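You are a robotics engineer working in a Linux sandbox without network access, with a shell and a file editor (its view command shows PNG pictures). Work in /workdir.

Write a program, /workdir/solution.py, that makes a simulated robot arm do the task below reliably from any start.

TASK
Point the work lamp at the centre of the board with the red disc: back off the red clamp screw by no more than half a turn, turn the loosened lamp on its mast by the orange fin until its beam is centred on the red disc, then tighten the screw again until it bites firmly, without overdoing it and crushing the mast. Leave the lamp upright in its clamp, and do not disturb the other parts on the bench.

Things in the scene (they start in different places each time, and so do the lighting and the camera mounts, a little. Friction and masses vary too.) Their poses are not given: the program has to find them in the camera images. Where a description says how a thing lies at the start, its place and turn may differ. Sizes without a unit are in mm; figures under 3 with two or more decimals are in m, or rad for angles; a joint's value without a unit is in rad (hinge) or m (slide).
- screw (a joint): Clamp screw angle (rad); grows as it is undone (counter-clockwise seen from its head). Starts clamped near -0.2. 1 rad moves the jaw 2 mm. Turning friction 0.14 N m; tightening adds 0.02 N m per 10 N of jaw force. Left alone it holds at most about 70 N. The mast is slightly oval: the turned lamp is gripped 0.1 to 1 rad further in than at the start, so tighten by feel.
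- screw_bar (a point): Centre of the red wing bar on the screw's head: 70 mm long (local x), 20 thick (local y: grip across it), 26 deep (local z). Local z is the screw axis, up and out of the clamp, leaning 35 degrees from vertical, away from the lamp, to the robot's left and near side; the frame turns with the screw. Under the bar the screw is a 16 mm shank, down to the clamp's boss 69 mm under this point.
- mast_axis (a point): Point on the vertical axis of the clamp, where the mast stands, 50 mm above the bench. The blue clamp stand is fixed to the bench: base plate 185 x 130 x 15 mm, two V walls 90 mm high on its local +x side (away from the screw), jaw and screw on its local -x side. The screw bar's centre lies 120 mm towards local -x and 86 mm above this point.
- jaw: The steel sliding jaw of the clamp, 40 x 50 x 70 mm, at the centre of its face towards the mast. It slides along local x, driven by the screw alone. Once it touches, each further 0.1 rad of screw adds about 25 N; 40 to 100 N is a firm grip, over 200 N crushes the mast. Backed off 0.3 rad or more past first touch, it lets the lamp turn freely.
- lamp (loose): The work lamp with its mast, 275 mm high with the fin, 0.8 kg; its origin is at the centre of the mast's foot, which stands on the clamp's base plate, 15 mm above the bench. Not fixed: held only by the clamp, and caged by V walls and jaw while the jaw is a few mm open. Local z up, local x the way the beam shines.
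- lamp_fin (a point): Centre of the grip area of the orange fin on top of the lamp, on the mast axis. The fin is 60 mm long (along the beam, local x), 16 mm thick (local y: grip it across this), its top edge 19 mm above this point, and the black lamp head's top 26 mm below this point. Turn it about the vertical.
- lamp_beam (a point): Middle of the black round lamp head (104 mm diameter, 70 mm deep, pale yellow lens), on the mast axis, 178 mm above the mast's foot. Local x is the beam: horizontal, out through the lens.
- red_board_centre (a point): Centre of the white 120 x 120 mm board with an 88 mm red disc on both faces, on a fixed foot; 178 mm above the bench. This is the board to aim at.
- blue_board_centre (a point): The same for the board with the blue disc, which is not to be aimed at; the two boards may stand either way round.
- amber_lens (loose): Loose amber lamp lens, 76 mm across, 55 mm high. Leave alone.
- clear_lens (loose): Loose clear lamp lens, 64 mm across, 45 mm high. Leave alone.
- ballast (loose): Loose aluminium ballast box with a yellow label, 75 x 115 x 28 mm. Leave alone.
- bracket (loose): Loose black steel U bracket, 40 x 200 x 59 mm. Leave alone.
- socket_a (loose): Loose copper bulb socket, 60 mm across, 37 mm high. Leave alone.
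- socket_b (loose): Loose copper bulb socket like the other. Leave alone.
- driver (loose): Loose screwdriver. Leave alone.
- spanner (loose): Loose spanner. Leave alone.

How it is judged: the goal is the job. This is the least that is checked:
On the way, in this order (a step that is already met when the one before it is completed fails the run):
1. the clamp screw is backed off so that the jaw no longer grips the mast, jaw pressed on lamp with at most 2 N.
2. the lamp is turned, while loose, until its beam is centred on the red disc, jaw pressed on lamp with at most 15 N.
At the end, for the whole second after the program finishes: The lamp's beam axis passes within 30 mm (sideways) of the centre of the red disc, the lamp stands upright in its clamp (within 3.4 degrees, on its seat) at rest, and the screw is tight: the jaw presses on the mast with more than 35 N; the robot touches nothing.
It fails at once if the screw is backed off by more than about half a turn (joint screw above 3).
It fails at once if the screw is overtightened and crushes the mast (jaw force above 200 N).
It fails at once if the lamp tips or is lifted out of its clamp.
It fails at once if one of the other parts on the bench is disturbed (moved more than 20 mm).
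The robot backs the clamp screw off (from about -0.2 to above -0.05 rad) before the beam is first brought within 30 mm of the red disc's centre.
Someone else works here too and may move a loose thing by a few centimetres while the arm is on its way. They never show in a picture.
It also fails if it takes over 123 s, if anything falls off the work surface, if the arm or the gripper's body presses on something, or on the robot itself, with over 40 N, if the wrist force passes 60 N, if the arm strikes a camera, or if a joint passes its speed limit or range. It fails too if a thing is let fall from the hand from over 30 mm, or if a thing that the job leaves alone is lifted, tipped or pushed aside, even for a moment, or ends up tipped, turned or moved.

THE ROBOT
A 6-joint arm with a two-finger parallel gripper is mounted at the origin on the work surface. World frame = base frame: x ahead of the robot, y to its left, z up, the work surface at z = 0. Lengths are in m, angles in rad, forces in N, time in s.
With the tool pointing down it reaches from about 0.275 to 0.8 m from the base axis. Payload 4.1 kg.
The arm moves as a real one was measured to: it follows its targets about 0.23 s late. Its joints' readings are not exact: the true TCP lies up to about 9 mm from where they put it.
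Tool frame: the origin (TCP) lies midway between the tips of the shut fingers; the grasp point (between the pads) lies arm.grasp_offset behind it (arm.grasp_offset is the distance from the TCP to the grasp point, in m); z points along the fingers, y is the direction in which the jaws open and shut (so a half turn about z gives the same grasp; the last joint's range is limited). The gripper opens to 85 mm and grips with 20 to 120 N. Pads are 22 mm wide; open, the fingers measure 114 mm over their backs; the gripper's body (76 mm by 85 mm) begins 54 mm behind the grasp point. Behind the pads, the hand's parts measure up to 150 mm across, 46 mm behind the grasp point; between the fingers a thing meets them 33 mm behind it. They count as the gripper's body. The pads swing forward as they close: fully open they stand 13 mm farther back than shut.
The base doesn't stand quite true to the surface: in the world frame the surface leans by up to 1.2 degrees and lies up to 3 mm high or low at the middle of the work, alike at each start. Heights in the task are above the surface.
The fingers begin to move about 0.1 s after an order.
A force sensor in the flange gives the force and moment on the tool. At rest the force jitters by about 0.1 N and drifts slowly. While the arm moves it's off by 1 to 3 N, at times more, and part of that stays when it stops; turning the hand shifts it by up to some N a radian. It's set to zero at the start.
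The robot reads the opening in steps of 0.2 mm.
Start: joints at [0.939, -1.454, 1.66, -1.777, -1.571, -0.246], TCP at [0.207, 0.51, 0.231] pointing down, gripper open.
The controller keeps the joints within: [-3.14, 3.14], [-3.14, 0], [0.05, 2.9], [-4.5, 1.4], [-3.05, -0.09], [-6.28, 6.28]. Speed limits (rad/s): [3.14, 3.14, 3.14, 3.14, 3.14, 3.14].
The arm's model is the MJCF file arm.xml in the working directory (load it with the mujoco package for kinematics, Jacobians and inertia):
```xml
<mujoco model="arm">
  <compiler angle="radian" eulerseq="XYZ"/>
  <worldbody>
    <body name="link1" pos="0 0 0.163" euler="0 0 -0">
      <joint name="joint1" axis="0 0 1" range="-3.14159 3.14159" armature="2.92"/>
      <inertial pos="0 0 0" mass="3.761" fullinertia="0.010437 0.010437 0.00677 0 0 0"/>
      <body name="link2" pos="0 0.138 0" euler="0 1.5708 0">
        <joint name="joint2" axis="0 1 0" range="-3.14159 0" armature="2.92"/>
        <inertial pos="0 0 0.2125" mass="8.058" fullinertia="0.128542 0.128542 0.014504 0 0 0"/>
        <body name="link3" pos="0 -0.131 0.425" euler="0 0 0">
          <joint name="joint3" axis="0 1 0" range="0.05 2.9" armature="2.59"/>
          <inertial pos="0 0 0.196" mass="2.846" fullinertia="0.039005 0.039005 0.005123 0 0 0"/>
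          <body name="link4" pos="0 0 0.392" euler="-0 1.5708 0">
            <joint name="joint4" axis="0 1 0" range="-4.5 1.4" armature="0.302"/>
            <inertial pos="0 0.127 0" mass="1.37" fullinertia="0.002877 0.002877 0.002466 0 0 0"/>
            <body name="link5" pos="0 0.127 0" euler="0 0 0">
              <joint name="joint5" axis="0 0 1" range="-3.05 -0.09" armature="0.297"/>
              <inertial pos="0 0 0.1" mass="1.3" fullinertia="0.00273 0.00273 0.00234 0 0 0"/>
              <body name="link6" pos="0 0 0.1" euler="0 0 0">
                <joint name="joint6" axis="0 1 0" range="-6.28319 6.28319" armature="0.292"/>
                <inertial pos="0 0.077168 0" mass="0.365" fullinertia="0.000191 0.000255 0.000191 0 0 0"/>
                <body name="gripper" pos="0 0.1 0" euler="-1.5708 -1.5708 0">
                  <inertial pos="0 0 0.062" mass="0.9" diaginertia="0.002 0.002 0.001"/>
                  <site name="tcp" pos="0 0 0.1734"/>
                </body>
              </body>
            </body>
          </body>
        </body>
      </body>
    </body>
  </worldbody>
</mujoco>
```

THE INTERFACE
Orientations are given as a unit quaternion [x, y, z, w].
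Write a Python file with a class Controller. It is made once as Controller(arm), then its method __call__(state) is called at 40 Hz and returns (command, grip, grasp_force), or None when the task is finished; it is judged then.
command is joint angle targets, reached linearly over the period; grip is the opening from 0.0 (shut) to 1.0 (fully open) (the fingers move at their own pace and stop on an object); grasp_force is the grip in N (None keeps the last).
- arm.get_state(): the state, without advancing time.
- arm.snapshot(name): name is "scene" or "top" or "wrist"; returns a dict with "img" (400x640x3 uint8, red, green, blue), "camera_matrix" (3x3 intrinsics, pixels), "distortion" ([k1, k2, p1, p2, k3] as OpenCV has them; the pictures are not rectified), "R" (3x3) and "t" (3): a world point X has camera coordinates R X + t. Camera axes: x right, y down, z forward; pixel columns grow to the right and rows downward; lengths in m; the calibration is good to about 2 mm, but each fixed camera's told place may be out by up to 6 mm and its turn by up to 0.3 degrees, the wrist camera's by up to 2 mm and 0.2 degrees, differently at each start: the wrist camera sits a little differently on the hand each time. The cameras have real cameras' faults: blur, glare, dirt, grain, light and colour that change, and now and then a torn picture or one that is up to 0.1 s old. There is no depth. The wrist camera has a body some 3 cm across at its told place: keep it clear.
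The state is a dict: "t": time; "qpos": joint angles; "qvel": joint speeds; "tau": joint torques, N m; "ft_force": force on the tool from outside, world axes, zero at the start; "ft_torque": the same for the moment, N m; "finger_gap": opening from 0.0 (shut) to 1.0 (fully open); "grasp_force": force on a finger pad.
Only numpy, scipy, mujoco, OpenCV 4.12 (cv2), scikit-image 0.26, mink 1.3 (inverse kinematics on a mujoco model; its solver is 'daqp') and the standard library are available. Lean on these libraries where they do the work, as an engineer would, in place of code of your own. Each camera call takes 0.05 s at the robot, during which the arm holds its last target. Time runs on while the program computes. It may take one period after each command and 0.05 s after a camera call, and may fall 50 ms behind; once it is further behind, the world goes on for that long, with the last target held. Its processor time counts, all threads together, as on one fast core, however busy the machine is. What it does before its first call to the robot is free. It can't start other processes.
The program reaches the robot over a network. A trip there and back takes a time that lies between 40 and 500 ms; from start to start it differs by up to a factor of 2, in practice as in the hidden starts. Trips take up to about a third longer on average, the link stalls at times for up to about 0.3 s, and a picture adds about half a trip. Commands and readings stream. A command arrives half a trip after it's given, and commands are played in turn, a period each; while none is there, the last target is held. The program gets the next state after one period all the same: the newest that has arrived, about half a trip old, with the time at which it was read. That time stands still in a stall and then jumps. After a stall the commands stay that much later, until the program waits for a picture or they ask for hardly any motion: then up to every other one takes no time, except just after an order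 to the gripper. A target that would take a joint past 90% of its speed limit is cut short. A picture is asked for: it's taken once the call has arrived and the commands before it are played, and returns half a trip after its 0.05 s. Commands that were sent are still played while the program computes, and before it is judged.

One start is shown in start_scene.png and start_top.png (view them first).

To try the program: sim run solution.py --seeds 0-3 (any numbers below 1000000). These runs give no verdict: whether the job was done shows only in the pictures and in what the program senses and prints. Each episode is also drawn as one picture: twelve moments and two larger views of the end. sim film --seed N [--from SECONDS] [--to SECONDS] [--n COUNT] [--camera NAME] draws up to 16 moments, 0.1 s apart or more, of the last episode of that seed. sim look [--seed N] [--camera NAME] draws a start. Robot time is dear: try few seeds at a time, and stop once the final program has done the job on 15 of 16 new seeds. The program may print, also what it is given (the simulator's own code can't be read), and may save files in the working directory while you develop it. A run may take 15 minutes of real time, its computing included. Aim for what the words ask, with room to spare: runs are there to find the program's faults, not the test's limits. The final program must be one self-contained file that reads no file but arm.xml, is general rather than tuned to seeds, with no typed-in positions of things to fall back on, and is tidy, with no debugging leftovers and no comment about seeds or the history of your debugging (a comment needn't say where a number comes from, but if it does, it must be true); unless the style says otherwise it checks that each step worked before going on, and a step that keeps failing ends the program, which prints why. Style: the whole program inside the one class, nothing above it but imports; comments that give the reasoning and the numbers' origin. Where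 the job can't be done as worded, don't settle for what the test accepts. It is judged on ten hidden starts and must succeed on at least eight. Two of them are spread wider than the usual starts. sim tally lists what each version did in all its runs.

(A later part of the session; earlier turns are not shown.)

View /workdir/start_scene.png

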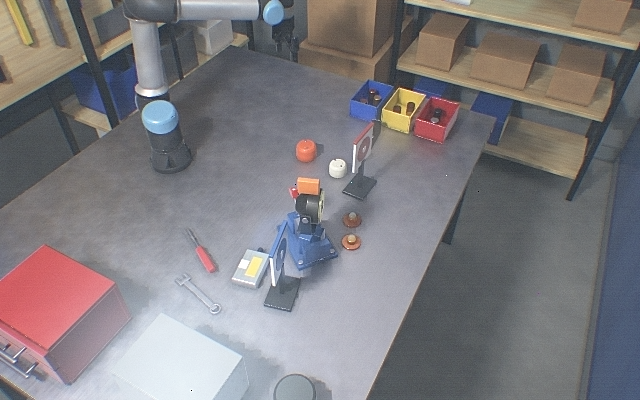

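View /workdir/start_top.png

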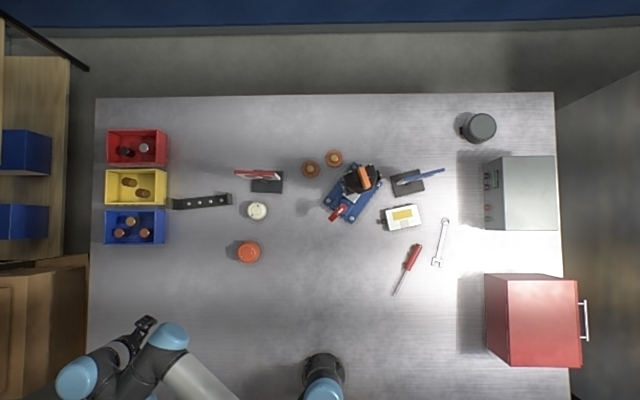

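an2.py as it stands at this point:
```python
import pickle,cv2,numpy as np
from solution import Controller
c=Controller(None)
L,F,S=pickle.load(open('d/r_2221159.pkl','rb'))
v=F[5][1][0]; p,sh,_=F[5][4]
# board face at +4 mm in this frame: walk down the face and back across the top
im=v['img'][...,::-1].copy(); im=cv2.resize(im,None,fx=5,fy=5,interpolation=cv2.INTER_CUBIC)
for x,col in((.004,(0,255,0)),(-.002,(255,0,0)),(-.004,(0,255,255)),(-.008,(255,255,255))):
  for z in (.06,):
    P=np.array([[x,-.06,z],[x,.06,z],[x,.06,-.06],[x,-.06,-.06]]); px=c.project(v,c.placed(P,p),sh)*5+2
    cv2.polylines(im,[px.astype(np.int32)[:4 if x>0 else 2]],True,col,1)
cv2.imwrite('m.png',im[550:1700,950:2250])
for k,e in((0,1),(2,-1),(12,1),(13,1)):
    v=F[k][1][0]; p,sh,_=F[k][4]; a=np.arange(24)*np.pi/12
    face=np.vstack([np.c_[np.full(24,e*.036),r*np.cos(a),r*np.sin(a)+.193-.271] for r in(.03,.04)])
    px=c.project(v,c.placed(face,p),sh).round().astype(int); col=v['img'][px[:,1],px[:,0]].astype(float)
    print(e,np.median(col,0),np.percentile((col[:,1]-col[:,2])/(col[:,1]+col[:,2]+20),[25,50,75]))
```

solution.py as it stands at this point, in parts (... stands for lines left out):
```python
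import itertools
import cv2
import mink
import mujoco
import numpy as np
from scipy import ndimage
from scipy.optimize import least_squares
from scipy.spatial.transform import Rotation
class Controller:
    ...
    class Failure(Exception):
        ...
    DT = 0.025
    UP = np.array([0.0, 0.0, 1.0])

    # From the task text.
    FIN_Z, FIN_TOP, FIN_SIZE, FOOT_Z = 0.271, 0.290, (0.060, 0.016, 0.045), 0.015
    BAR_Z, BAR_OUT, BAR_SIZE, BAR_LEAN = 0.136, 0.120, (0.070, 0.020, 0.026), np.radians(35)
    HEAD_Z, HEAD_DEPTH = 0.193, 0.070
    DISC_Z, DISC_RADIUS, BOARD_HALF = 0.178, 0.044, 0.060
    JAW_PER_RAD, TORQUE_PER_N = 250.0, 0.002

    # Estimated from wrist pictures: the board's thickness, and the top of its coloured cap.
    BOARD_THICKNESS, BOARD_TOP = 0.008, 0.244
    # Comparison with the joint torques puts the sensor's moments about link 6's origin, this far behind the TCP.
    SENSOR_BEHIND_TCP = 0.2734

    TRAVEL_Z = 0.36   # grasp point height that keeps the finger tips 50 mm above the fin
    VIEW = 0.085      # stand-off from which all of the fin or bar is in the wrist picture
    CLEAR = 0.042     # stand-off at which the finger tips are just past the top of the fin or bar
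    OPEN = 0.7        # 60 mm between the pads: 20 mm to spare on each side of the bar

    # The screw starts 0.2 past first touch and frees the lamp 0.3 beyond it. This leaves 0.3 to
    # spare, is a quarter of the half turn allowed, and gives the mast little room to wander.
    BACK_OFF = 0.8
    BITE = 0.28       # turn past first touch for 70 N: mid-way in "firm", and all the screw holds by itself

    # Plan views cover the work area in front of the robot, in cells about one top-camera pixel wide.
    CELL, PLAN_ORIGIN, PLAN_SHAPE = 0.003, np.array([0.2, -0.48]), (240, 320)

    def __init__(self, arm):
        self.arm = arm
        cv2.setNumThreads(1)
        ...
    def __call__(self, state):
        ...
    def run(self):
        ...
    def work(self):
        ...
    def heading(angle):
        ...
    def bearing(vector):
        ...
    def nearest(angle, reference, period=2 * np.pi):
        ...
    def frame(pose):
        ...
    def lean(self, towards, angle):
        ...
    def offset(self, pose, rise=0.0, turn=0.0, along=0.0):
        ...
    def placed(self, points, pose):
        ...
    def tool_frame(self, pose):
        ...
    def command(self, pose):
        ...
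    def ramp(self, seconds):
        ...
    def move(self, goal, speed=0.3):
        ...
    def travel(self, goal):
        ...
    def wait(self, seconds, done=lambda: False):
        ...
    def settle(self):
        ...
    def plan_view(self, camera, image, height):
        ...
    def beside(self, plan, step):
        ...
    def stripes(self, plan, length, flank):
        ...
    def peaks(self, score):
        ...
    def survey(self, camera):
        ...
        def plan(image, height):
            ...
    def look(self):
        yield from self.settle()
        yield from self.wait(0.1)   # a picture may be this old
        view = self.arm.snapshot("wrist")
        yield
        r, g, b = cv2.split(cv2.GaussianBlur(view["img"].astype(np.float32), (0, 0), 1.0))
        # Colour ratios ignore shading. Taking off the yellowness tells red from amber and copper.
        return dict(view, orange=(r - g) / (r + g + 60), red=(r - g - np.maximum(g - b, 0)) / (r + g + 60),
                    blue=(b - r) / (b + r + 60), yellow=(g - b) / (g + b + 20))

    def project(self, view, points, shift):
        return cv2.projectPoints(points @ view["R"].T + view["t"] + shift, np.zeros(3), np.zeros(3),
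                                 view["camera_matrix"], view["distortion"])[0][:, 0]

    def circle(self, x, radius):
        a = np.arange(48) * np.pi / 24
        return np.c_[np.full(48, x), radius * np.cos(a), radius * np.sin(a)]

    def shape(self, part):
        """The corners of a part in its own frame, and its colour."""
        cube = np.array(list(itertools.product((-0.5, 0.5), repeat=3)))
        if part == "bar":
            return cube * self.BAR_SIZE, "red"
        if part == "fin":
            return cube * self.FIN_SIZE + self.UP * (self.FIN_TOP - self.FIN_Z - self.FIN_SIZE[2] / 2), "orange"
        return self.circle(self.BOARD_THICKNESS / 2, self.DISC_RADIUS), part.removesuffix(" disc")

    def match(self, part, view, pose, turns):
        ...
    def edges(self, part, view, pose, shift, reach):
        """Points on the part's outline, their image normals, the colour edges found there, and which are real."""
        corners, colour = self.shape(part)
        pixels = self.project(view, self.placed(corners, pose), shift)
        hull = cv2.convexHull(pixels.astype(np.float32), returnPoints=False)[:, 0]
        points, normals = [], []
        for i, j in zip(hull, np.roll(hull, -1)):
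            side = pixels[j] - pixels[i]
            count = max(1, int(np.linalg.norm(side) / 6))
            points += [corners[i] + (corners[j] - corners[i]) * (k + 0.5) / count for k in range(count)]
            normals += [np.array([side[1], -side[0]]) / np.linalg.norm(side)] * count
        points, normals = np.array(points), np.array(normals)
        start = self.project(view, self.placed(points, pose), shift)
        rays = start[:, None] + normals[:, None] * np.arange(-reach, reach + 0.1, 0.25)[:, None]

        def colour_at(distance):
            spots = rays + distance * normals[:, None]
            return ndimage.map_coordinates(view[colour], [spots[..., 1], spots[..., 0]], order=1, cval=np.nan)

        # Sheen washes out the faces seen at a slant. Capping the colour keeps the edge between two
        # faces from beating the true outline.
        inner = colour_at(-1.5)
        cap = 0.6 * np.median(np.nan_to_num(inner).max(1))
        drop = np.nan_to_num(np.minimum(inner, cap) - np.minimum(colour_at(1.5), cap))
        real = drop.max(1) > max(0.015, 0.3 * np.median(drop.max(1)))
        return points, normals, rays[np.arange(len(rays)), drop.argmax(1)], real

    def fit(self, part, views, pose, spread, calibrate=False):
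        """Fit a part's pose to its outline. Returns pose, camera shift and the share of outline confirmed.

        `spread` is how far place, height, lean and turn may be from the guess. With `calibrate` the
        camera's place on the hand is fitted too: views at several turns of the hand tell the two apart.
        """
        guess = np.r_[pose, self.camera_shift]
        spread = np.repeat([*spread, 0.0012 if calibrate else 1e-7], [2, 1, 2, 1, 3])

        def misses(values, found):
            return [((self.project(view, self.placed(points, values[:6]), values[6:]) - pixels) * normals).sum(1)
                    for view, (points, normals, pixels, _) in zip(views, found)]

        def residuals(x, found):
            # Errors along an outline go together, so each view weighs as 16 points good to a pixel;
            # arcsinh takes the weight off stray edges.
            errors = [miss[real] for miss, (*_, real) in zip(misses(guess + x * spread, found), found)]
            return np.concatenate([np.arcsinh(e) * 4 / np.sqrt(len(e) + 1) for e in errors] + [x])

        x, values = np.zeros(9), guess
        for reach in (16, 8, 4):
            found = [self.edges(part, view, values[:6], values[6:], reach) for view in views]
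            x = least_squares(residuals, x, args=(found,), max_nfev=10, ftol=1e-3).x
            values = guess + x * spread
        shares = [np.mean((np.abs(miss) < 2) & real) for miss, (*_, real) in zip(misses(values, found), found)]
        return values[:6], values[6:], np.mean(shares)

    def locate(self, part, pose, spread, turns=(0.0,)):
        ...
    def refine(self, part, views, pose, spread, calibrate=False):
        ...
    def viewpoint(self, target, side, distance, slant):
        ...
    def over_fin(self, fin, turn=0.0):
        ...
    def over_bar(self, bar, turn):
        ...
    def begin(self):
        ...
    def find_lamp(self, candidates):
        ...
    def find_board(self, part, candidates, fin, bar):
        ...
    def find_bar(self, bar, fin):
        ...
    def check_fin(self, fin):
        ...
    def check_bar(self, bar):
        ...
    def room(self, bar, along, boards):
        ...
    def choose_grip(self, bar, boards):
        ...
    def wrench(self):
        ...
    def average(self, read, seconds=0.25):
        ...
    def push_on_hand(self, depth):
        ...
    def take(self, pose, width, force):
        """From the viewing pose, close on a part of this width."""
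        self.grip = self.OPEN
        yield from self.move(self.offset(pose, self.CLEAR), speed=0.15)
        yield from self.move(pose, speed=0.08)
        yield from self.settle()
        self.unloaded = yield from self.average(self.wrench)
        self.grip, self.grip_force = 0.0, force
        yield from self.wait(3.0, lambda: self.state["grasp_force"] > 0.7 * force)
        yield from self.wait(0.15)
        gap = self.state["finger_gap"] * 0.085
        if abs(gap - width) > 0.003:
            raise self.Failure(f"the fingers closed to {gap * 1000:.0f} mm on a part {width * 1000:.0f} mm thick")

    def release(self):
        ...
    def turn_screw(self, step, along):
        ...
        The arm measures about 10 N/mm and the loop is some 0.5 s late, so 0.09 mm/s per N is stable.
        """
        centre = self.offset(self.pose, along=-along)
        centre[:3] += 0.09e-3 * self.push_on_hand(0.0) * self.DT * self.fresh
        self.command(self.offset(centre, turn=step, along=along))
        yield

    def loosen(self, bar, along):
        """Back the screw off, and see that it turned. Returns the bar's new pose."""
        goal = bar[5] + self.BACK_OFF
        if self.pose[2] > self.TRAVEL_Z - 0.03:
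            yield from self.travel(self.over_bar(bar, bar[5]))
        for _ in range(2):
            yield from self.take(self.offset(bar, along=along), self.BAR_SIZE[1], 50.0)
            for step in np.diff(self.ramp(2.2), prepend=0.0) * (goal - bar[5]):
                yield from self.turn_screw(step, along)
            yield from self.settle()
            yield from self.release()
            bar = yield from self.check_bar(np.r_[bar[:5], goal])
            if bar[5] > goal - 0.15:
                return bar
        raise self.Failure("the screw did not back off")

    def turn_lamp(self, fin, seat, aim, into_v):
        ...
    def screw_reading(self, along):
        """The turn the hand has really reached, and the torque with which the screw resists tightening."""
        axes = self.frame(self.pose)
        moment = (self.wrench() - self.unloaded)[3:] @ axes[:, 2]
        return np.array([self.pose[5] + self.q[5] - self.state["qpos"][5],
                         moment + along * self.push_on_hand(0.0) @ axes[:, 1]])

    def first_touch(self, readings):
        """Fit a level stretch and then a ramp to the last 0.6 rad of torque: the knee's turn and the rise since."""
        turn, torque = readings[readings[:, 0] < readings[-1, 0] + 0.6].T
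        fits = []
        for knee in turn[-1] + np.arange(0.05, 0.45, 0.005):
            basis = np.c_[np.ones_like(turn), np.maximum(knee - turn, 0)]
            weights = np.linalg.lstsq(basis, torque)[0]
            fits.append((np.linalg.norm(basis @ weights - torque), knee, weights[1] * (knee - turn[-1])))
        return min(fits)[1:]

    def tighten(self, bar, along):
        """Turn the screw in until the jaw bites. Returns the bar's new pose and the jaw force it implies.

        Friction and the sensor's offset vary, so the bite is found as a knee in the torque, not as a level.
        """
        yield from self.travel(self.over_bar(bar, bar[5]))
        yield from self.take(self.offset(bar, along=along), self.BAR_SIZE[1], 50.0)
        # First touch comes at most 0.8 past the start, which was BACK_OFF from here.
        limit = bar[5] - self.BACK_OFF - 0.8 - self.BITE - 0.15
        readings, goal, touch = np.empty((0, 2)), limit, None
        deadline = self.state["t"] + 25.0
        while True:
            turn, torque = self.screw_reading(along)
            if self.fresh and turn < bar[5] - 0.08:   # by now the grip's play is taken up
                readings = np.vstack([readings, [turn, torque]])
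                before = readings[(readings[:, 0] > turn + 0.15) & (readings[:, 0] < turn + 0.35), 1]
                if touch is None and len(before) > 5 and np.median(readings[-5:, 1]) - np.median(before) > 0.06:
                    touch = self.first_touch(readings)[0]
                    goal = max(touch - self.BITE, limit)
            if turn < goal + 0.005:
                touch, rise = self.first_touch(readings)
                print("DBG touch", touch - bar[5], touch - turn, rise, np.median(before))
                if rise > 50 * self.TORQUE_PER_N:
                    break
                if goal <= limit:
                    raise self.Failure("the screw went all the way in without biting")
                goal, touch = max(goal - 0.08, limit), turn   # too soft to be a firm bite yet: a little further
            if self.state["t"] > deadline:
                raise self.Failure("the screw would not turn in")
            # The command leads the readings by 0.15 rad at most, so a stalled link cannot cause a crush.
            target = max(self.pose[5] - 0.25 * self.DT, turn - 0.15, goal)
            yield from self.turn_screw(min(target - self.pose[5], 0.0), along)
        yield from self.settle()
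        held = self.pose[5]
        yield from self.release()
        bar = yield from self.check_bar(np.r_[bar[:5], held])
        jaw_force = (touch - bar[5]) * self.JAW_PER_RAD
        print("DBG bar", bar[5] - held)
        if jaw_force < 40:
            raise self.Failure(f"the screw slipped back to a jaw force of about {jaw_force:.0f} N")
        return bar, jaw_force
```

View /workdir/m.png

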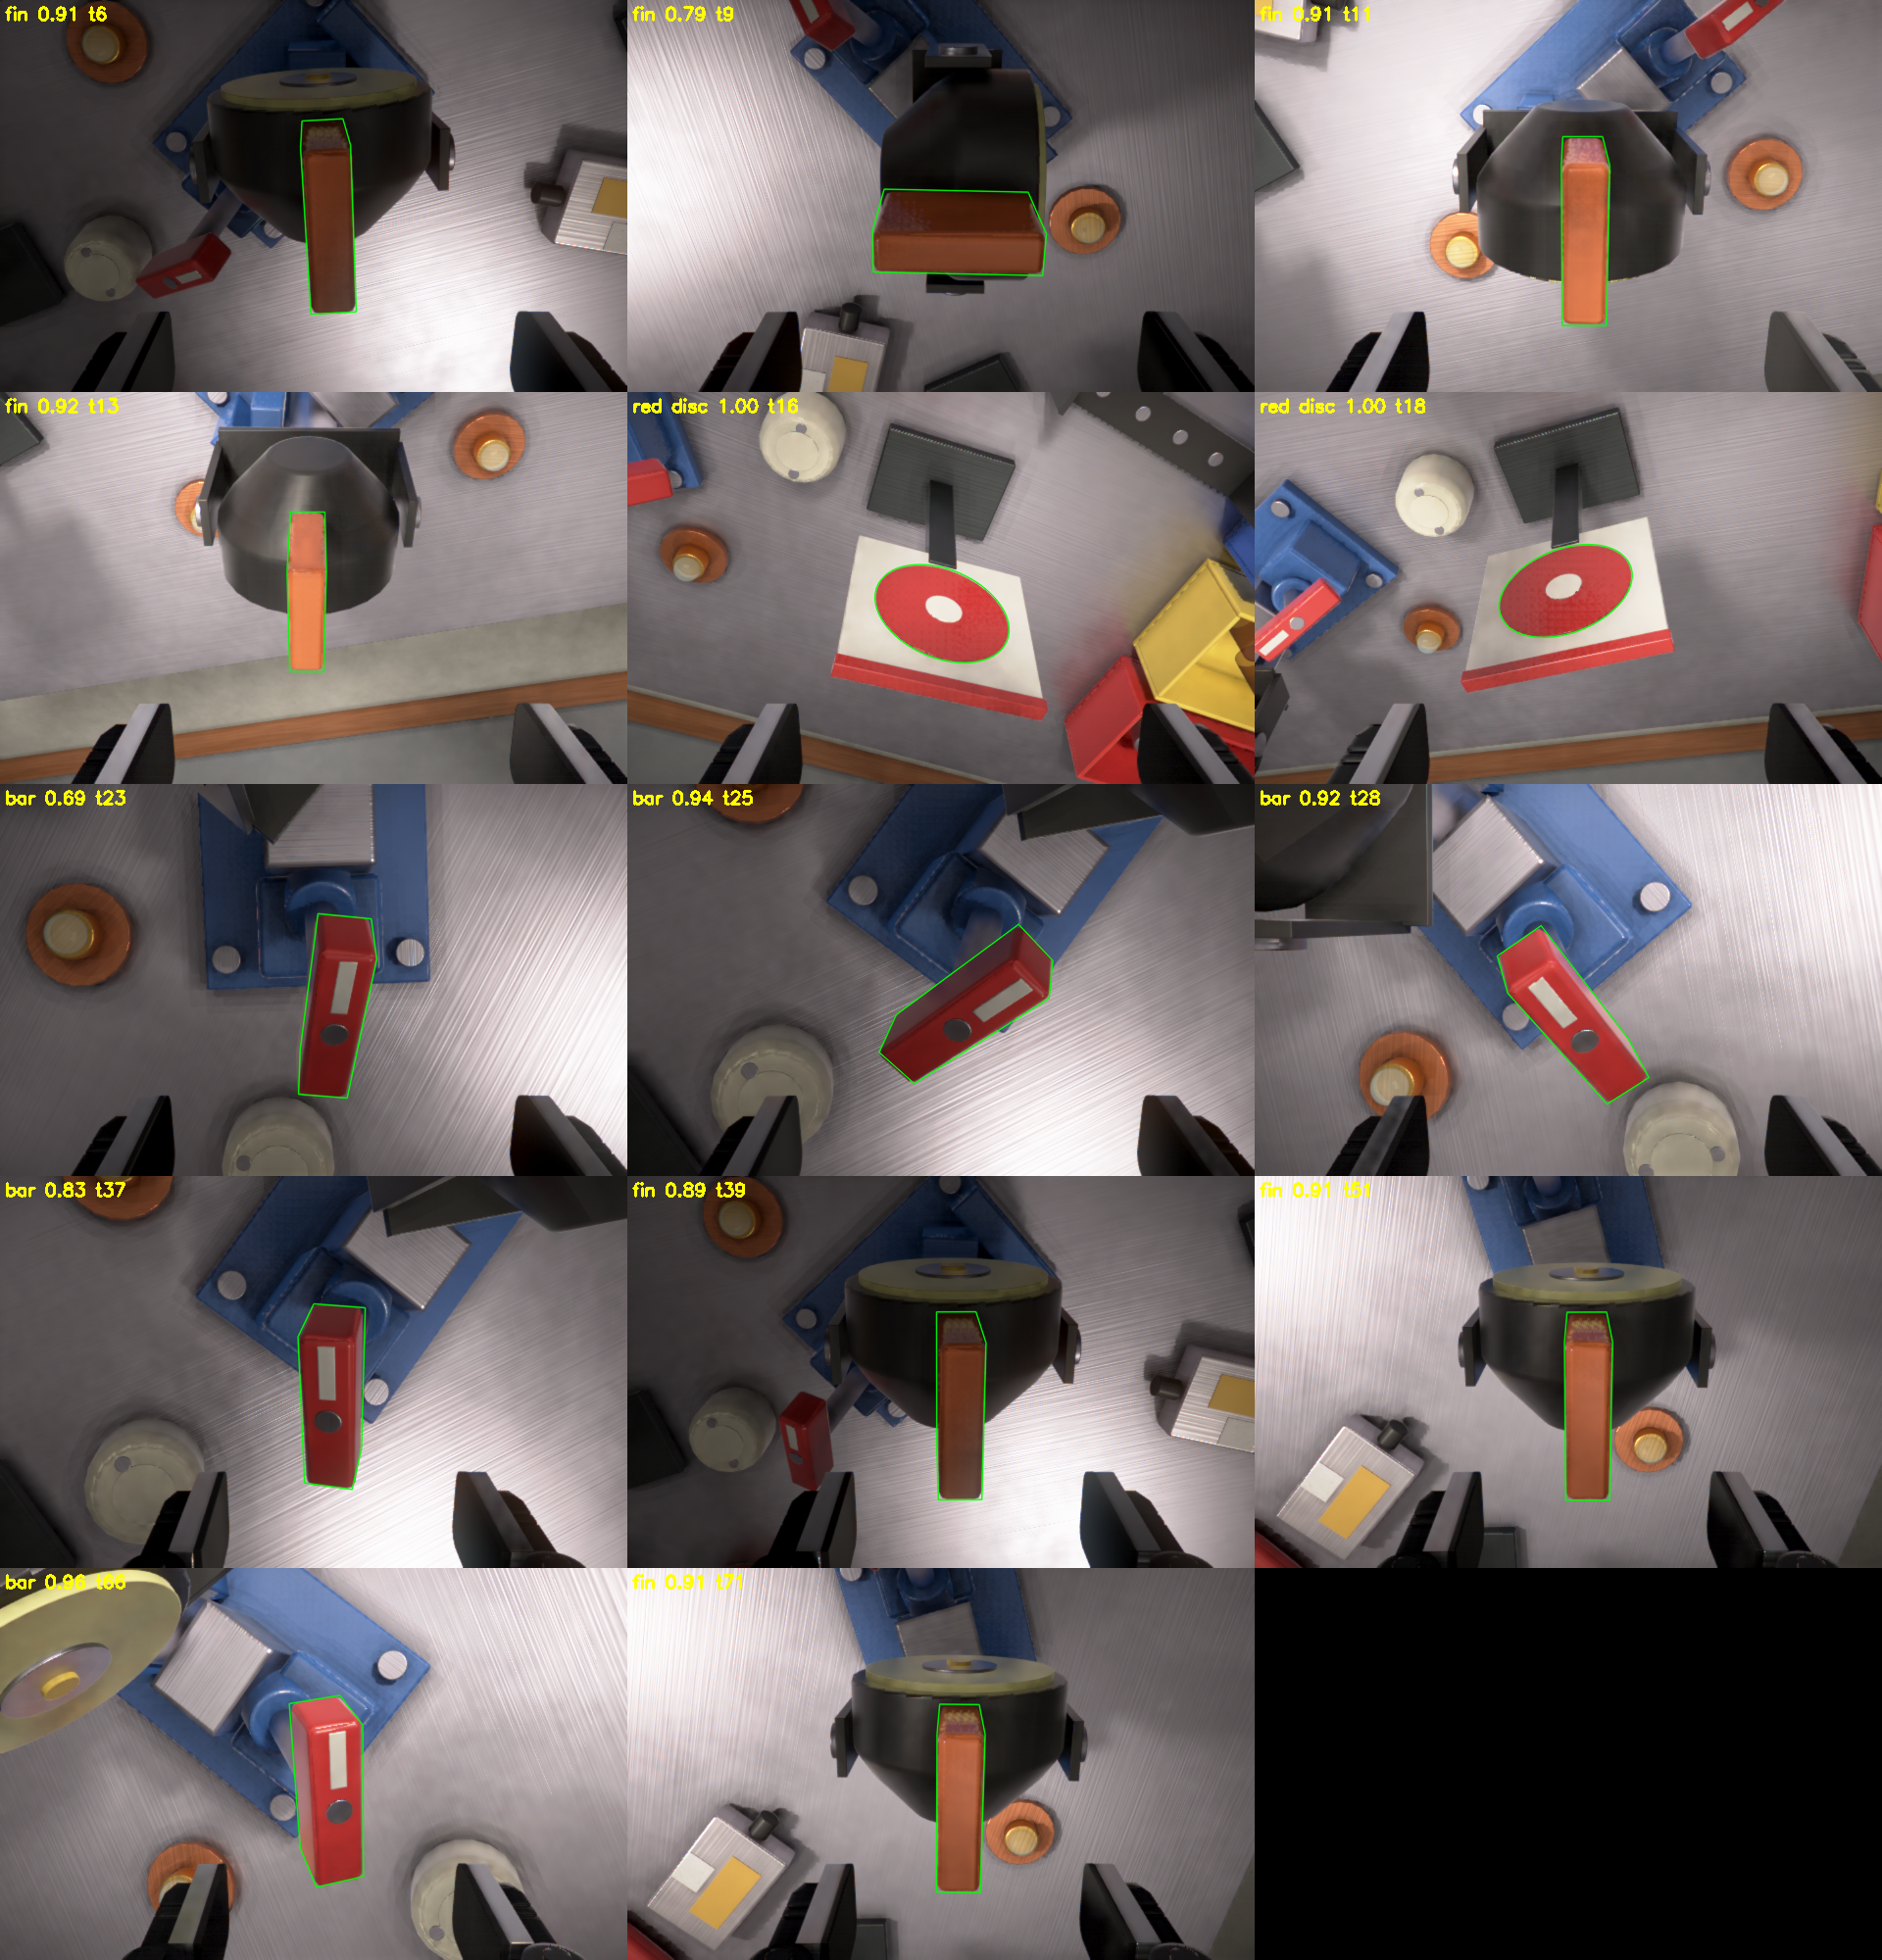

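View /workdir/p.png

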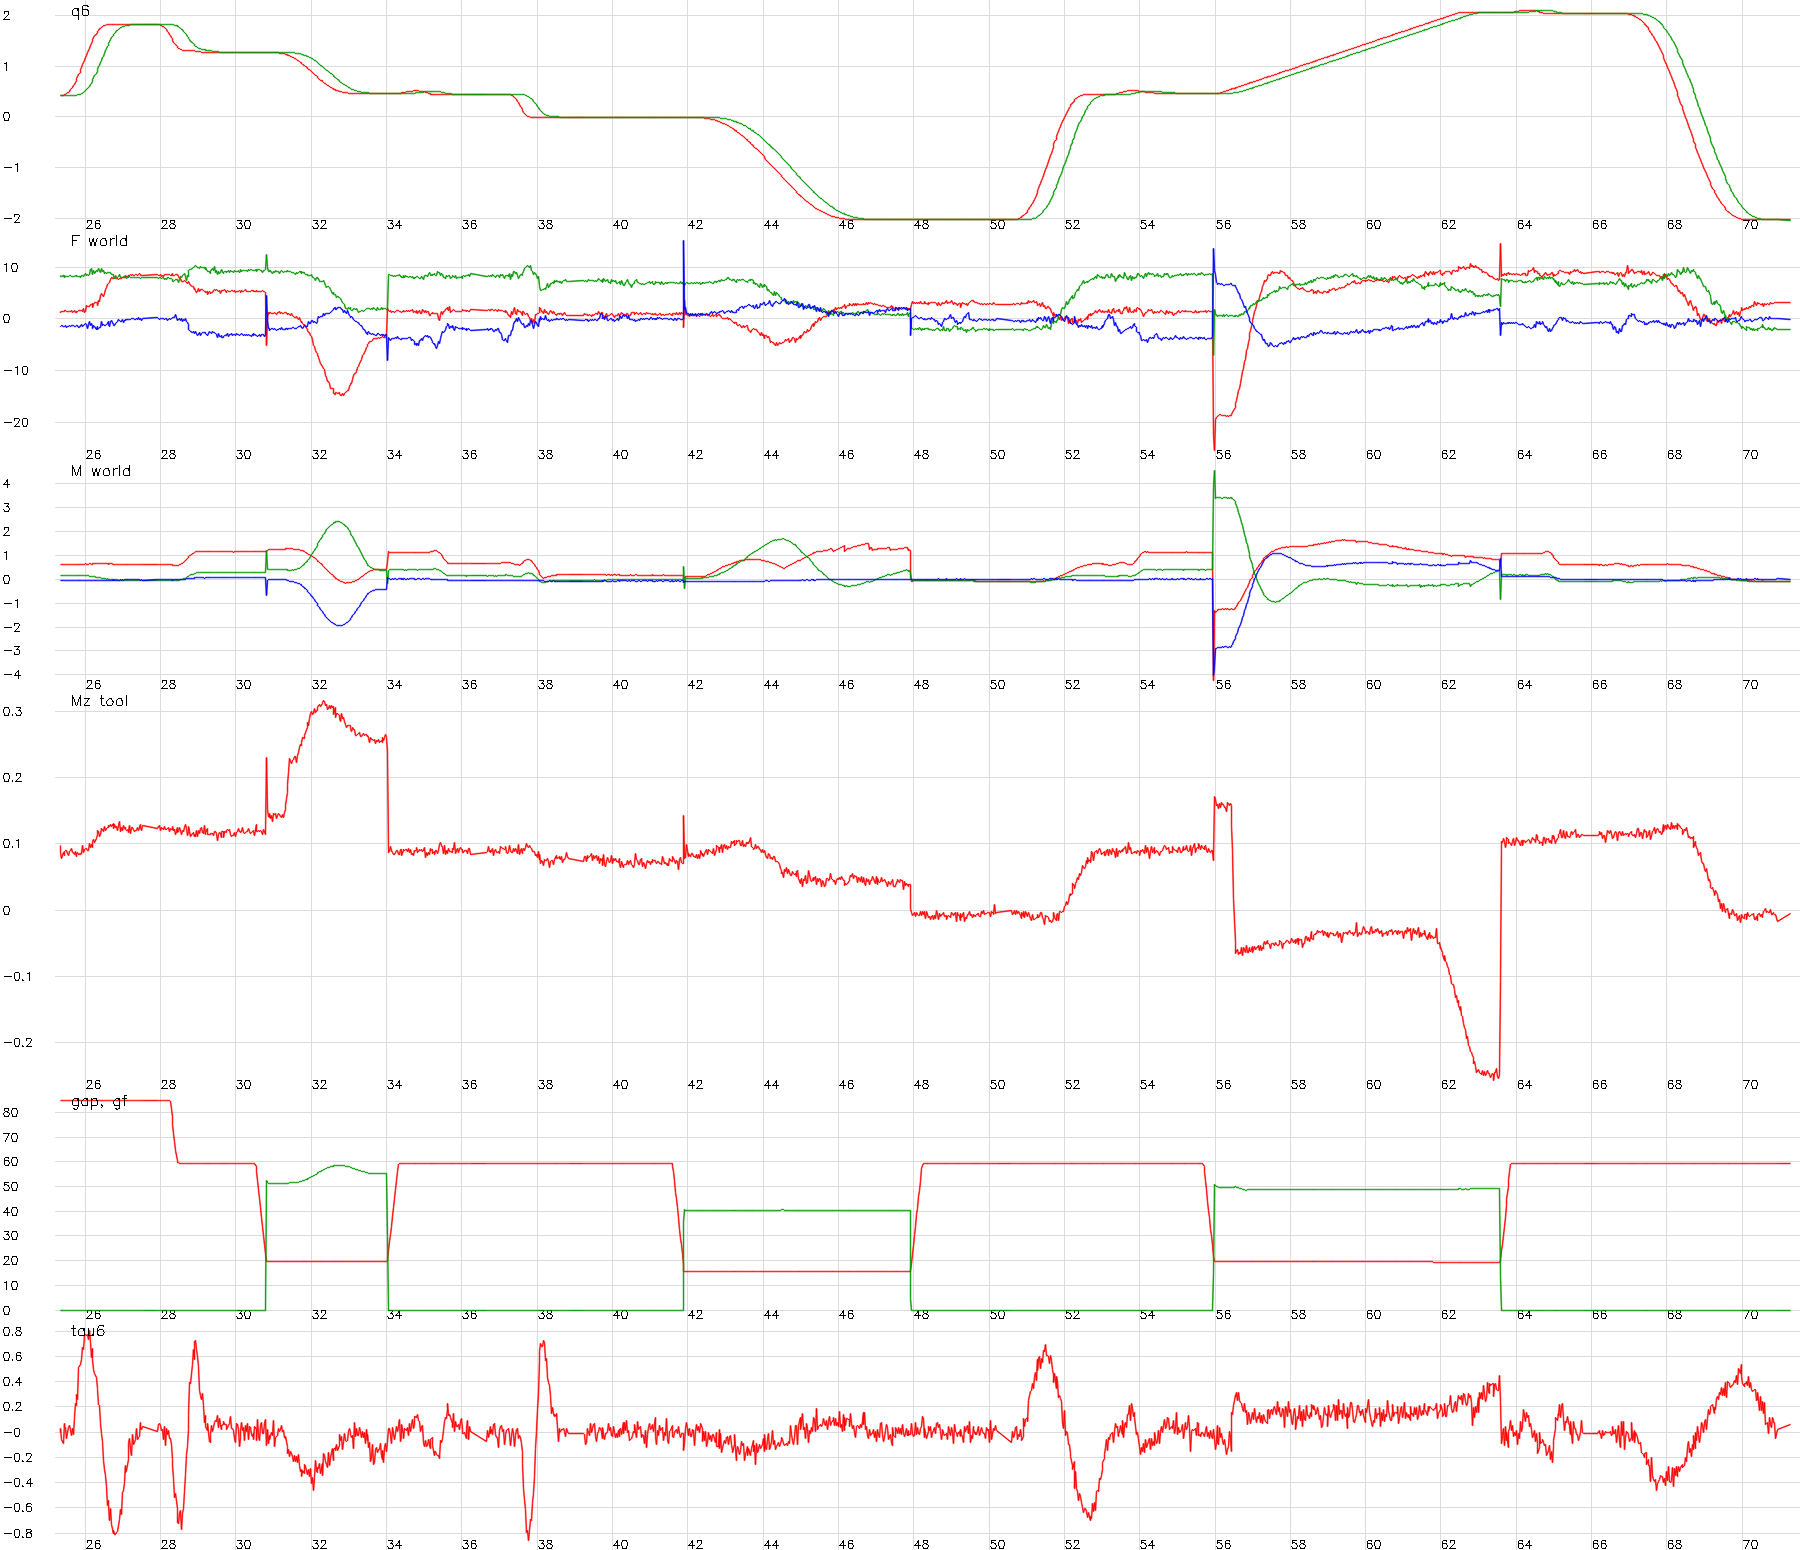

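```bash
cd /workdir; python - <<'E'
s=open('solution.py').read()
s=s.replace('''        cube = np.array(list(itertools.product((-0.5, 0.5), repeat=3)))
        if part == "bar":
            return cube * self.BAR_SIZE, "red"
        if part == "fin":
            return cube * self.FIN_SIZE + self.UP * (self.FIN_TOP - self.FIN_Z - self.FIN_SIZE[2] / 2), "orange"
''','''        if part == "bar":
            return self.box(self.BAR_SIZE), "red"
        if part == "fin":
            return self.box(self.FIN_SIZE) + self.UP * (self.FIN_TOP - self.FIN_Z - self.FIN_SIZE[2] / 2), "orange"
''')
s=s.replace('''    def shape(self, part):''','''    def box(self, size):
        """Corners of a box whose edges are chamfered, to stand for the parts' rounded edges."""
        return np.array([np.multiply(signs, np.divide(size, 2) - self.CHAMFER * inset)
                         for signs in itertools.product((-1, 1), repeat=3) for inset in 1 - np.eye(3)])

    def shape(self, part):''')
s=s.replace("    BOARD_THICKNESS, BOARD_TOP = 0.008, 0.244\n","    BOARD_THICKNESS, BOARD_TOP, CHAMFER = 0.008, 0.244, 0.0012\n    SWELL=1.0\n    REFINE=1\n")
s=s.replace('''        return points, normals, rays[np.arange(len(rays)), drop.argmax(1)], real
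''','''        best = drop.argmax(1)
        if self.REFINE:
            near = np.abs(np.arange(rays.shape[1]) - best[:, None]) <= 6
            best = (np.nan_to_num(inner - colour_at(1.5)) * near).argmax(1)
        return points, normals, rays[np.arange(len(rays)), best], real
''')
s=s.replace("guess = np.r_[pose, self.camera_shift]","guess = np.r_[pose, self.camera_shift, 0.0]")
s=s.replace("0.0012 if calibrate else 1e-7], [2, 1, 2, 1, 3])","0.0012 if calibrate else 1e-7, self.SWELL], [2, 1, 2, 1, 3, 1])")
s=s.replace("values[6:]) - pixels) * normals).sum(1)","values[6:9]) - pixels) * normals).sum(1) + values[9]").replace("values[6:]","values[6:9]").replace("np.zeros(9), guess","np.zeros(10), guess")
s=s.replace("        return values[:6], values[6:9], np.mean(shares)","        self.sw=values[9]\n        return values[:6], values[6:9], np.mean(shares)")
open('solution.py','w').write(s)
E
cat > an3.py <<'E'
import pickle,cv2,numpy as np,itertools
from solution import Controller
np.set_printoptions(precision=4,suppress=True,linewidth=200)
c=Controller(None)
def col(v):
    r, g, b = cv2.split(cv2.GaussianBlur(v["img"].astype(np.float32), (0, 0), 1.0))
    return dict(v, orange=(r - g) / (r + g + 60), red=(r - g - np.maximum(g - b, 0)) / (r + g + 60))
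# force reference
A=[(np.array([0.6535,0.0844,0.1381,-0.5607,-0.2517,-1.2106]),2.1),(np.array([0.6533,0.0829,0.1365,-0.5606,-0.2518,-0.2008]),-1.44),(np.array([0.6522,0.0881,0.1409,-0.559,-0.2924,-0.3947]),23.5),(np.array([0.6522,0.0881,0.1409,-0.559,-0.2924,-1.1924]),4.5)]
def yerr(b): return np.array([((p[:3]+c.tool_frame(p)[:,1]*f/11000)-b[:3])@c.tool_frame(p)[:,1] for p,f in A])*1e3
for ch,sw,rf in itertools.product((0,0.0012,0.002),(1e-6,1.0),(0,1)):
  c.CHAMFER,c.SWELL,c.REFINE=ch+1e-5,sw,rf; print(ch,sw,rf)
  for f in ('d/r_2221159.pkl','d/r_2227601.pkl'):
    L,F,S=pickle.load(open(f,'rb')); c.camera_shift=np.zeros(3)
    for part,views,p0,sp,r,t,cpu in F:
        if len(views)>2:
            p,c.camera_shift,sh=c.fit(part,[col(v) for v in views],p0,(.02,.008,.012,.3),part=='fin')
            print('   ',part,p,'%.2f %.2f'%(sh,c.sw),c.camera_shift*1e3 if part=='fin' else yerr(p).round(1))
E
python an3.py
```

```text
0 1e-06 0
    fin [ 0.7089 -0.0186  0.2758 -0.0057 -0.0101 -0.2133] 0.83 0.00 [-1.0161 -0.1527 -0.1433]
    bar [ 0.6527  0.0864  0.1417 -0.5528 -0.2572 -1.2055] 0.67 -0.00 [0.2 0.2 0.6 0.2]
    fin [ 0.709  -0.0184  0.2775  0.0081 -0.0178 -0.2105] 0.79 0.00 [-1.0208 -0.5285  1.3198]
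    bar [ 0.6522  0.0879  0.1407 -0.5577 -0.2935 -1.1922] 0.58 -0.00 [0.4 1.9 2.1 0.4]
0 1e-06 1
    fin [ 0.7089 -0.0185  0.2722  0.0011 -0.011  -0.2118] 0.90 -0.00 [-0.8573  1.2497  0.4138]
    bar [ 0.6537  0.0844  0.1381 -0.5555 -0.2584 -1.2055] 0.72 -0.00 [0.4 0.5 0.8 0.2]
    fin [ 0.709  -0.0185  0.2735  0.0048 -0.0149 -0.2105] 0.86 -0.00 [-0.8727  0.8857  1.6367]
    bar [ 0.6531  0.0868  0.1368 -0.5515 -0.2972 -1.1928] 0.58 -0.00 [0.7 3.  3.1 0.5]
0 1.0 0
    fin [ 0.709  -0.0185  0.2731  0.0027 -0.0121 -0.2119] 0.88 0.85 [-0.9232  0.9152  0.279 ]
    bar [ 0.6533  0.0857  0.1409 -0.5442 -0.2866 -1.1976] 0.84 -1.37 [0.6 0.2 0.7 0.5]
    fin [ 0.7091 -0.0184  0.2751  0.0057 -0.0162 -0.2104] 0.84 0.79 [-0.9345  0.3449  1.7402]
    bar [ 0.6528  0.0872  0.1418 -0.5347 -0.304  -1.1921] 0.80 -1.64 [0.7 0.9 1.3 0.7]
0 1.0 1
    fin [ 0.7088 -0.0185  0.273   0.0014 -0.0116 -0.2111] 0.89 -0.23 [-0.8814  0.9376  0.2899]
    bar [ 0.6536  0.0854  0.1404 -0.5438 -0.2906 -1.1974] 0.87 -2.03 [0.7 0.2 0.7 0.6]
    fin [ 0.709  -0.0185  0.2749  0.0047 -0.0159 -0.2095] 0.86 -0.32 [-0.906   0.3994  1.5714]
    bar [ 0.6529  0.0871  0.1406 -0.5393 -0.3029 -1.1936] 0.92 -2.33 [0.7 1.4 1.7 0.6]
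0.0012 1e-06 0
    fin [ 0.7089 -0.0183  0.2779  0.0122 -0.0122 -0.212 ] 0.94 0.00 [-1.0518 -0.6961 -0.3762]
    bar [ 0.6522  0.0874  0.1431 -0.5523 -0.2641 -1.2039] 0.73 -0.00 [0.2 0.3 0.7 0.3]
    fin [ 0.709  -0.0183  0.2797  0.0126 -0.0158 -0.2104] 0.91 0.00 [-1.0627 -1.2126  0.6636]
    bar [ 0.652   0.0884  0.1434 -0.5546 -0.2933 -1.192 ] 0.66 -0.00 [0.4 1.  1.4 0.5]
0.0012 1e-06 1
    fin [ 0.7088 -0.0184  0.275   0.0079 -0.0119 -0.2136] 0.94 -0.00 [-0.9116  0.3993  0.0617]
    bar [ 0.6531  0.0859  0.1404 -0.5526 -0.2674 -1.2031] 0.72 -0.00 [0.4 0.5 0.9 0.3]
    fin [ 0.709  -0.0184  0.2769  0.0091 -0.0173 -0.2109] 0.92 -0.00 [-0.9408 -0.1797  1.7607]
    bar [ 0.6526  0.0876  0.1406 -0.5475 -0.2962 -1.1928] 0.68 -0.00 [0.6 1.7 2.  0.6]
0.0012 1.0 0
    fin [ 0.7089 -0.0183  0.2753  0.0097 -0.0138 -0.2128] 0.94 0.92 [-0.9622  0.2882  0.0156]
    bar [ 0.6528  0.0868  0.1424 -0.5405 -0.293  -1.1952] 0.94 -0.98 [0.6 0.3 0.8 0.6]
    fin [ 0.709  -0.0184  0.2778  0.0103 -0.0176 -0.2107] 0.93 0.83 [-0.9776 -0.4837  1.6813]
    bar [ 0.6525  0.0878  0.1441 -0.5305 -0.3057 -1.1924] 0.89 -1.25 [0.7 0.2 0.8 0.7]
0.0012 1.0 1
    fin [ 0.7089 -0.0184  0.2753  0.0088 -0.012  -0.2129] 0.93 -0.15 [-0.9257  0.2458  0.0008]
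    bar [ 0.653   0.0865  0.142  -0.5413 -0.2938 -1.1965] 0.88 -1.49 [0.7 0.3 0.8 0.6]
    fin [ 0.7089 -0.0184  0.2779  0.0092 -0.0169 -0.2102] 0.93 -0.29 [-0.9563 -0.5335  1.5617]
    bar [ 0.6526  0.0877  0.1433 -0.5347 -0.3048 -1.1935] 0.87 -1.84 [0.7 0.6 1.1 0.8]
0.002 1e-06 0
    fin [ 0.709  -0.0183  0.2801  0.0161 -0.011  -0.2119] 0.94 0.00 [-1.0858 -1.402  -0.6656]
    bar [ 0.6592  0.0855  0.1314 -0.5496 -0.2541 -1.203 ] 0.37 0.00 [5.6 6.  6.7 5.2]
    fin [ 0.709  -0.0183  0.2804  0.015  -0.0142 -0.21  ] 0.91 0.00 [-1.078  -1.424  -0.6143]
    bar [ 0.6519  0.0885  0.1444 -0.5501 -0.2959 -1.1909] 0.76 -0.00 [0.5 0.6 1.  0.5]
0.002 1e-06 1
    fin [ 0.7089 -0.0183  0.2772  0.0122 -0.0112 -0.2135] 0.95 -0.00 [-0.963  -0.3652 -0.25  ]
    bar [ 0.6525  0.0871  0.1422 -0.5495 -0.2712 -1.2021] 0.73 -0.00 [0.4 0.5 1.  0.4]
    fin [ 0.709  -0.0184  0.2785  0.0124 -0.0163 -0.2107] 0.95 -0.00 [-0.9751 -0.6849  1.061 ]
    bar [ 0.6524  0.0879  0.1425 -0.5425 -0.2977 -1.1922] 0.77 -0.00 [0.6 1.1 1.5 0.6]
0.002 1.0 0
    fin [ 0.709  -0.0183  0.2776  0.0139 -0.0127 -0.2135] 0.95 0.89 [-0.9985 -0.4686 -0.2936]
    bar [ 0.6522  0.0879  0.1441 -0.5401 -0.2898 -1.1966] 0.96 -0.78 [0.5 0.3 0.8 0.6]
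    fin [ 0.709  -0.0183  0.2788  0.0132 -0.0169 -0.2106] 0.94 0.93 [-0.9959 -0.7467  0.8399]
    bar [ 0.6524  0.088   0.1449 -0.5244 -0.3054 -1.1923] 0.89 -0.83 [ 0.7 -0.   0.6  0.8]
0.002 1.0 1
    fin [ 0.7089 -0.0183  0.2778  0.0127 -0.011  -0.2131] 0.95 -0.20 [-0.9788 -0.6033 -0.3443]
    bar [ 0.6524  0.0878  0.1438 -0.5394 -0.2946 -1.1967] 0.89 -1.37 [0.6 0.4 0.9 0.7]
    fin [ 0.709  -0.0183  0.279   0.0124 -0.016  -0.2105] 0.94 -0.21 [-0.9876 -0.8584  0.7173]
    bar [ 0.6525  0.088   0.1443 -0.5292 -0.3039 -1.1942] 0.86 -1.46 [0.7 0.3 0.9 0.8]
```

```bash
cd /workdir; python - <<'E'
s=open('solution.py').read()
def rep(a,b):
    global s
    assert a in s,a
    s=s.replace(a,b)
rep("    SWELL=1.0\n    REFINE=1\n","")
rep("the board's thickness, and the top of its coloured cap.","the board's thickness, the top of its coloured cap, the parts' edges.")
a=s.index("        best = drop.argmax(1)"); b=s.index("    def fit(")
s=s[:a]+"        return points, normals, rays[np.arange(len(rays)), drop.argmax(1)], real\n\n"+s[b:]
rep("self.SWELL]","1.0]"); rep("        self.sw=values[9]\n","")
rep('''tell the two apart.
''','''tell the two apart.
        A last term takes up the pixel or so by which blur swells or shrinks a coloured outline.
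''')
rep("JAW_PER_RAD, TORQUE_PER_N = 250.0, 0.002","TORQUE_PER_N = 0.002")
rep('''    BITE = 0.28       # turn past first touch for 70 N: mid-way in "firm", and all the screw holds by itself
''','''    BITE = 70.0       # jaw force to reach: mid-way in "firm", and all the screw holds by itself
''')
rep('''    def loosen(self''','''    def take_bar(self, bar, along):
        """Close gently, let the hand centre itself on the fixed bar, and only then grip firmly."""
        yield from self.take(self.offset(bar, along=along), self.BAR_SIZE[1], 20.0)
        for _ in self.wait(0.6):
            yield from self.turn_screw(0.0, along)
        self.grip_force = 50.0   # across a 22 mm pad this carries about 1 N m, three times what is needed

    def loosen(self''')
rep("            yield from self.take(self.offset(bar, along=along), self.BAR_SIZE[1], 50.0)","            yield from self.take_bar(bar, along)")
rep('''            yield from self.settle()
            yield from self.release()
            bar = yield from self.check_bar(np.r_[bar[:5], goal])
''','''            for _ in self.wait(0.9):
                yield from self.turn_screw(0.0, along)
            bar = self.offset(self.pose, along=-along)   # the hand has found the bar by touch
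            yield from self.release()
            bar = yield from self.check_bar(bar)
''')
a=s.index("    def first_touch")
s=s[:a]+'''    def first_touch(self, readings):
        """Fit a level stretch and then a ramp to the last 0.6 rad of torque: the knee's turn, the jaw force."""
        turn, torque = readings[readings[:, 0] < readings[-1, 0] + 0.6].T
        fits = []
        for knee in turn[-1] + np.arange(0.03, 0.45, 0.005):
            basis = np.c_[np.ones_like(turn), np.maximum(knee - turn, 0)]
            weights = np.linalg.lstsq(basis, torque)[0]
            fits.append((np.linalg.norm(basis @ weights - torque), knee, weights[0]))
        _, knee, friction = min(fits)
        return knee, (np.median(torque[-7:]) - friction) / self.TORQUE_PER_N

    def tighten(self, bar, along):
        """Turn the screw in until the jaw bites. Returns the bar's new pose and the jaw force left on.

        Friction and the sensor's offset vary, so the bite is found as a knee in the torque, not as a level.
        """
        yield from self.travel(self.over_bar(bar, bar[5]))
        yield from self.take_bar(bar, along)
        # First touch comes at most 0.8 past the start, which was BACK_OFF from here; 0.4 more is 100 N.
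        goal = limit = bar[5] - self.BACK_OFF - 0.8 - 0.4
        readings = np.empty((0, 2))
        deadline = self.state["t"] + 25.0
        while True:
            turn, torque = self.screw_reading(along)
            if self.fresh and turn < bar[5] - 0.08:   # by now the grip's play is taken up
                readings = np.vstack([readings, [turn, torque]])
                before = readings[(readings[:, 0] > turn + 0.12) & (readings[:, 0] < turn + 0.3), 1]
                if len(before) > 5 and np.median(readings[-5:, 1]) - np.median(before) > 25 * self.TORQUE_PER_N:
                    goal = max(goal, self.pose[5])   # it bites: stop, and let the arm catch up
            if turn < goal + 0.004:
                touch, jaw_force = self.first_touch(readings)
                print("DBG touch", round(touch - bar[5], 3), round(touch - turn, 3), round(jaw_force), np.median(before).round(3))
                if jaw_force > self.BITE - 8:
                    break
                if goal <= limit:
                    raise self.Failure("the screw went all the way in without biting")
                # The clamp measures up to about 400 N per rad, so this step will not overshoot by much.
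                goal = limit if jaw_force < 15 else max(goal - (self.BITE + 5 - jaw_force) / 400, limit)
            if self.state["t"] > deadline:
                raise self.Failure("the screw would not turn in")
            # The command leads the readings by 0.12 rad at most, so a stalled link cannot cause a crush.
            target = max(self.pose[5] - 0.2 * self.DT, turn - 0.12, goal)
            yield from self.turn_screw(min(target - self.pose[5], 0.0), along)
        yield from self.release()
        bar = yield from self.check_bar(np.r_[bar[:5], turn])
        jaw_force *= min(1.0, (touch - bar[5]) / (touch - turn))   # let go, the screw may run back a little
        print("DBG bar", bar[5] - turn)
        if jaw_force < 40:
            raise self.Failure(f"the screw ran back to a jaw force of about {jaw_force:.0f} N")
        return bar, jaw_force
'''
rep('''if self.fresh and turn < bar[5] - 0.08:''','''if self.fresh and turn < bar[5] - 0.08:''')
rep('''                if len(before) > 5 and np.median(readings[-5:, 1]) - np.median(before) > 25 * self.TORQUE_PER_N:
                    goal = max(goal, self.pose[5])   # it bites: stop, and let the arm catch up
''','''                rise = np.median(readings[-5:, 1]) - np.median(before) if len(before) > 5 else 0.0
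                if goal == limit and rise > 25 * self.TORQUE_PER_N:
                    goal = self.pose[5]   # it bites: stop, and let the arm catch up
''')
open('solution.py','w').write(s)
E
cat solution.py wrap.txt > dev.py; sim run dev.py --seeds 119,105,115,145 || for s in 119 105 115 145; do sim run dev.py --seeds $s; done
```

```text
seed 119: ran (78.91 s, 0.43 s of it while the program computed)
  peaks (forces smoothed over 0.04 s; joint_speed as a share of its limit): {'wrist_N': 9.31, 'joint_speed': 0.62}
  printed:
    DBG yellow 0.008718909 [ 0.6977  0.032   0.2794  0.0091 -0.017  -0.3727] [-0.0003  0.0022  0.0014]
    DBG rooms [0.042 0.05  0.059 0.028 0.015] [ 0.6546  0.1452  0.146  -0.5539 -0.2395 -1.361 ]
    DBG lean [-1.000e-04 -0.000e+00  4.000e-03 -1.820e-02 -1.230e-02 -1.068e+00] [-0.7  2.1 -0. ]
    DBG turned [ 3.000e-04 -8.000e-04  2.000e-03 -1.000e-04 -2.000e-04 -1.055e+00] 0.012967523691200356
    DBG touch -1.311 0.19 50 0.181
    DBG touch -1.308 0.255 72 0.21
    DBG bar 0.09746293912598514
    Done: beam 2.6 mm from the disc's centre, jaw force about 44 N
    saved d/r_2228970.pkl
seed 105: ran (34.88 s, 0.47 s of it while the program computed)
  peaks (forces smoothed over 0.04 s; joint_speed as a share of its limit): {'wrist_N': 26.27, 'joint_speed': 0.69}
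  printed:
    DBG yellow 0.014266014 [ 0.6493 -0.0571  0.2765  0.0128 -0.0242 -0.4275] [ 0.0008 -0.      0.0007]
    DBG rooms [0.011 0.003 0.008 0.001 0.002] [ 0.6262  0.062   0.1434 -0.5852 -0.1447 -1.5145]
    Stopped: a board stands too close to the screw for the gripper to fit
    saved d/r_2228604.pkl
seed 115: ran (71.08 s, 0.53 s of it while the program computed)
  peaks (forces smoothed over 0.04 s; joint_speed as a share of its limit): {'wrist_N': 17.52, 'joint_speed': 0.68}
  printed:
    DBG yellow 0.0058533773 [ 0.6342  0.0721  0.2767  0.0106 -0.0192  0.0532] [-0.001  -0.0012  0.0011]
    DBG rooms [0.171 0.16  0.151 0.159 0.149] [ 0.5567  0.1632  0.1428 -0.4468 -0.4248 -1.0554]
    DBG lean [-1.0000e-04 -0.0000e+00  4.1000e-03 -1.9800e-02 -7.5000e-03  1.3327e+00] [-2.9  2.7  0.4]
    DBG turned [-5.0000e-04  3.0000e-04  1.3000e-03  1.4000e-03 -5.0000e-04  1.3348e+00] 0.0021110703940210307
    DBG touch -1.316 0.17 51 0.146
    DBG touch -1.32 0.225 74 0.161
    DBG bar 0.046972322786548615
    Done: beam 2.5 mm from the disc's centre, jaw force about 58 N
    saved d/r_2228891.pkl
seed 145: ran (65.39 s, 0.51 s of it while the program computed)
  peaks (forces smoothed over 0.04 s; joint_speed as a share of its limit): {'wrist_N': 14.11, 'joint_speed': 0.73}
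  printed:
    DBG yellow -0.00639393 [ 0.505  -0.1432  0.2751  0.0033 -0.0176 -0.5579] [-0.0006  0.0012  0.001 ]
    DBG rooms [0.238 0.225 0.213 0.23  0.222] [ 0.5032 -0.0208  0.142  -0.6044 -0.0313 -1.7397]
    DBG lean [-1.000e-04 -0.000e+00  4.000e-03 -1.340e-02  1.500e-03  2.351e-01] [-0.5  3.5  0.5]
    DBG turned [ 0.000e+00  1.000e-04  8.000e-04  2.300e-03 -2.200e-03  2.313e-01] -0.003714284873919005
    DBG touch -0.691 0.165 53 0.154
    DBG touch -0.696 0.215 77 0.161
    DBG bar 0.027417663196638076
    Done: beam 0.3 mm from the disc's centre, jaw force about 67 N
    saved d/r_2228862.pkl
seed 105 drawn, picture: /workdir/pics/film_8_105.png
seed 115 drawn, picture: /workdir/pics/film_8_115.png
seed 119 drawn, picture: /workdir/pics/film_8_119.png
seed 145 drawn, picture: /workdir/pics/film_8_145.png
4 run
```

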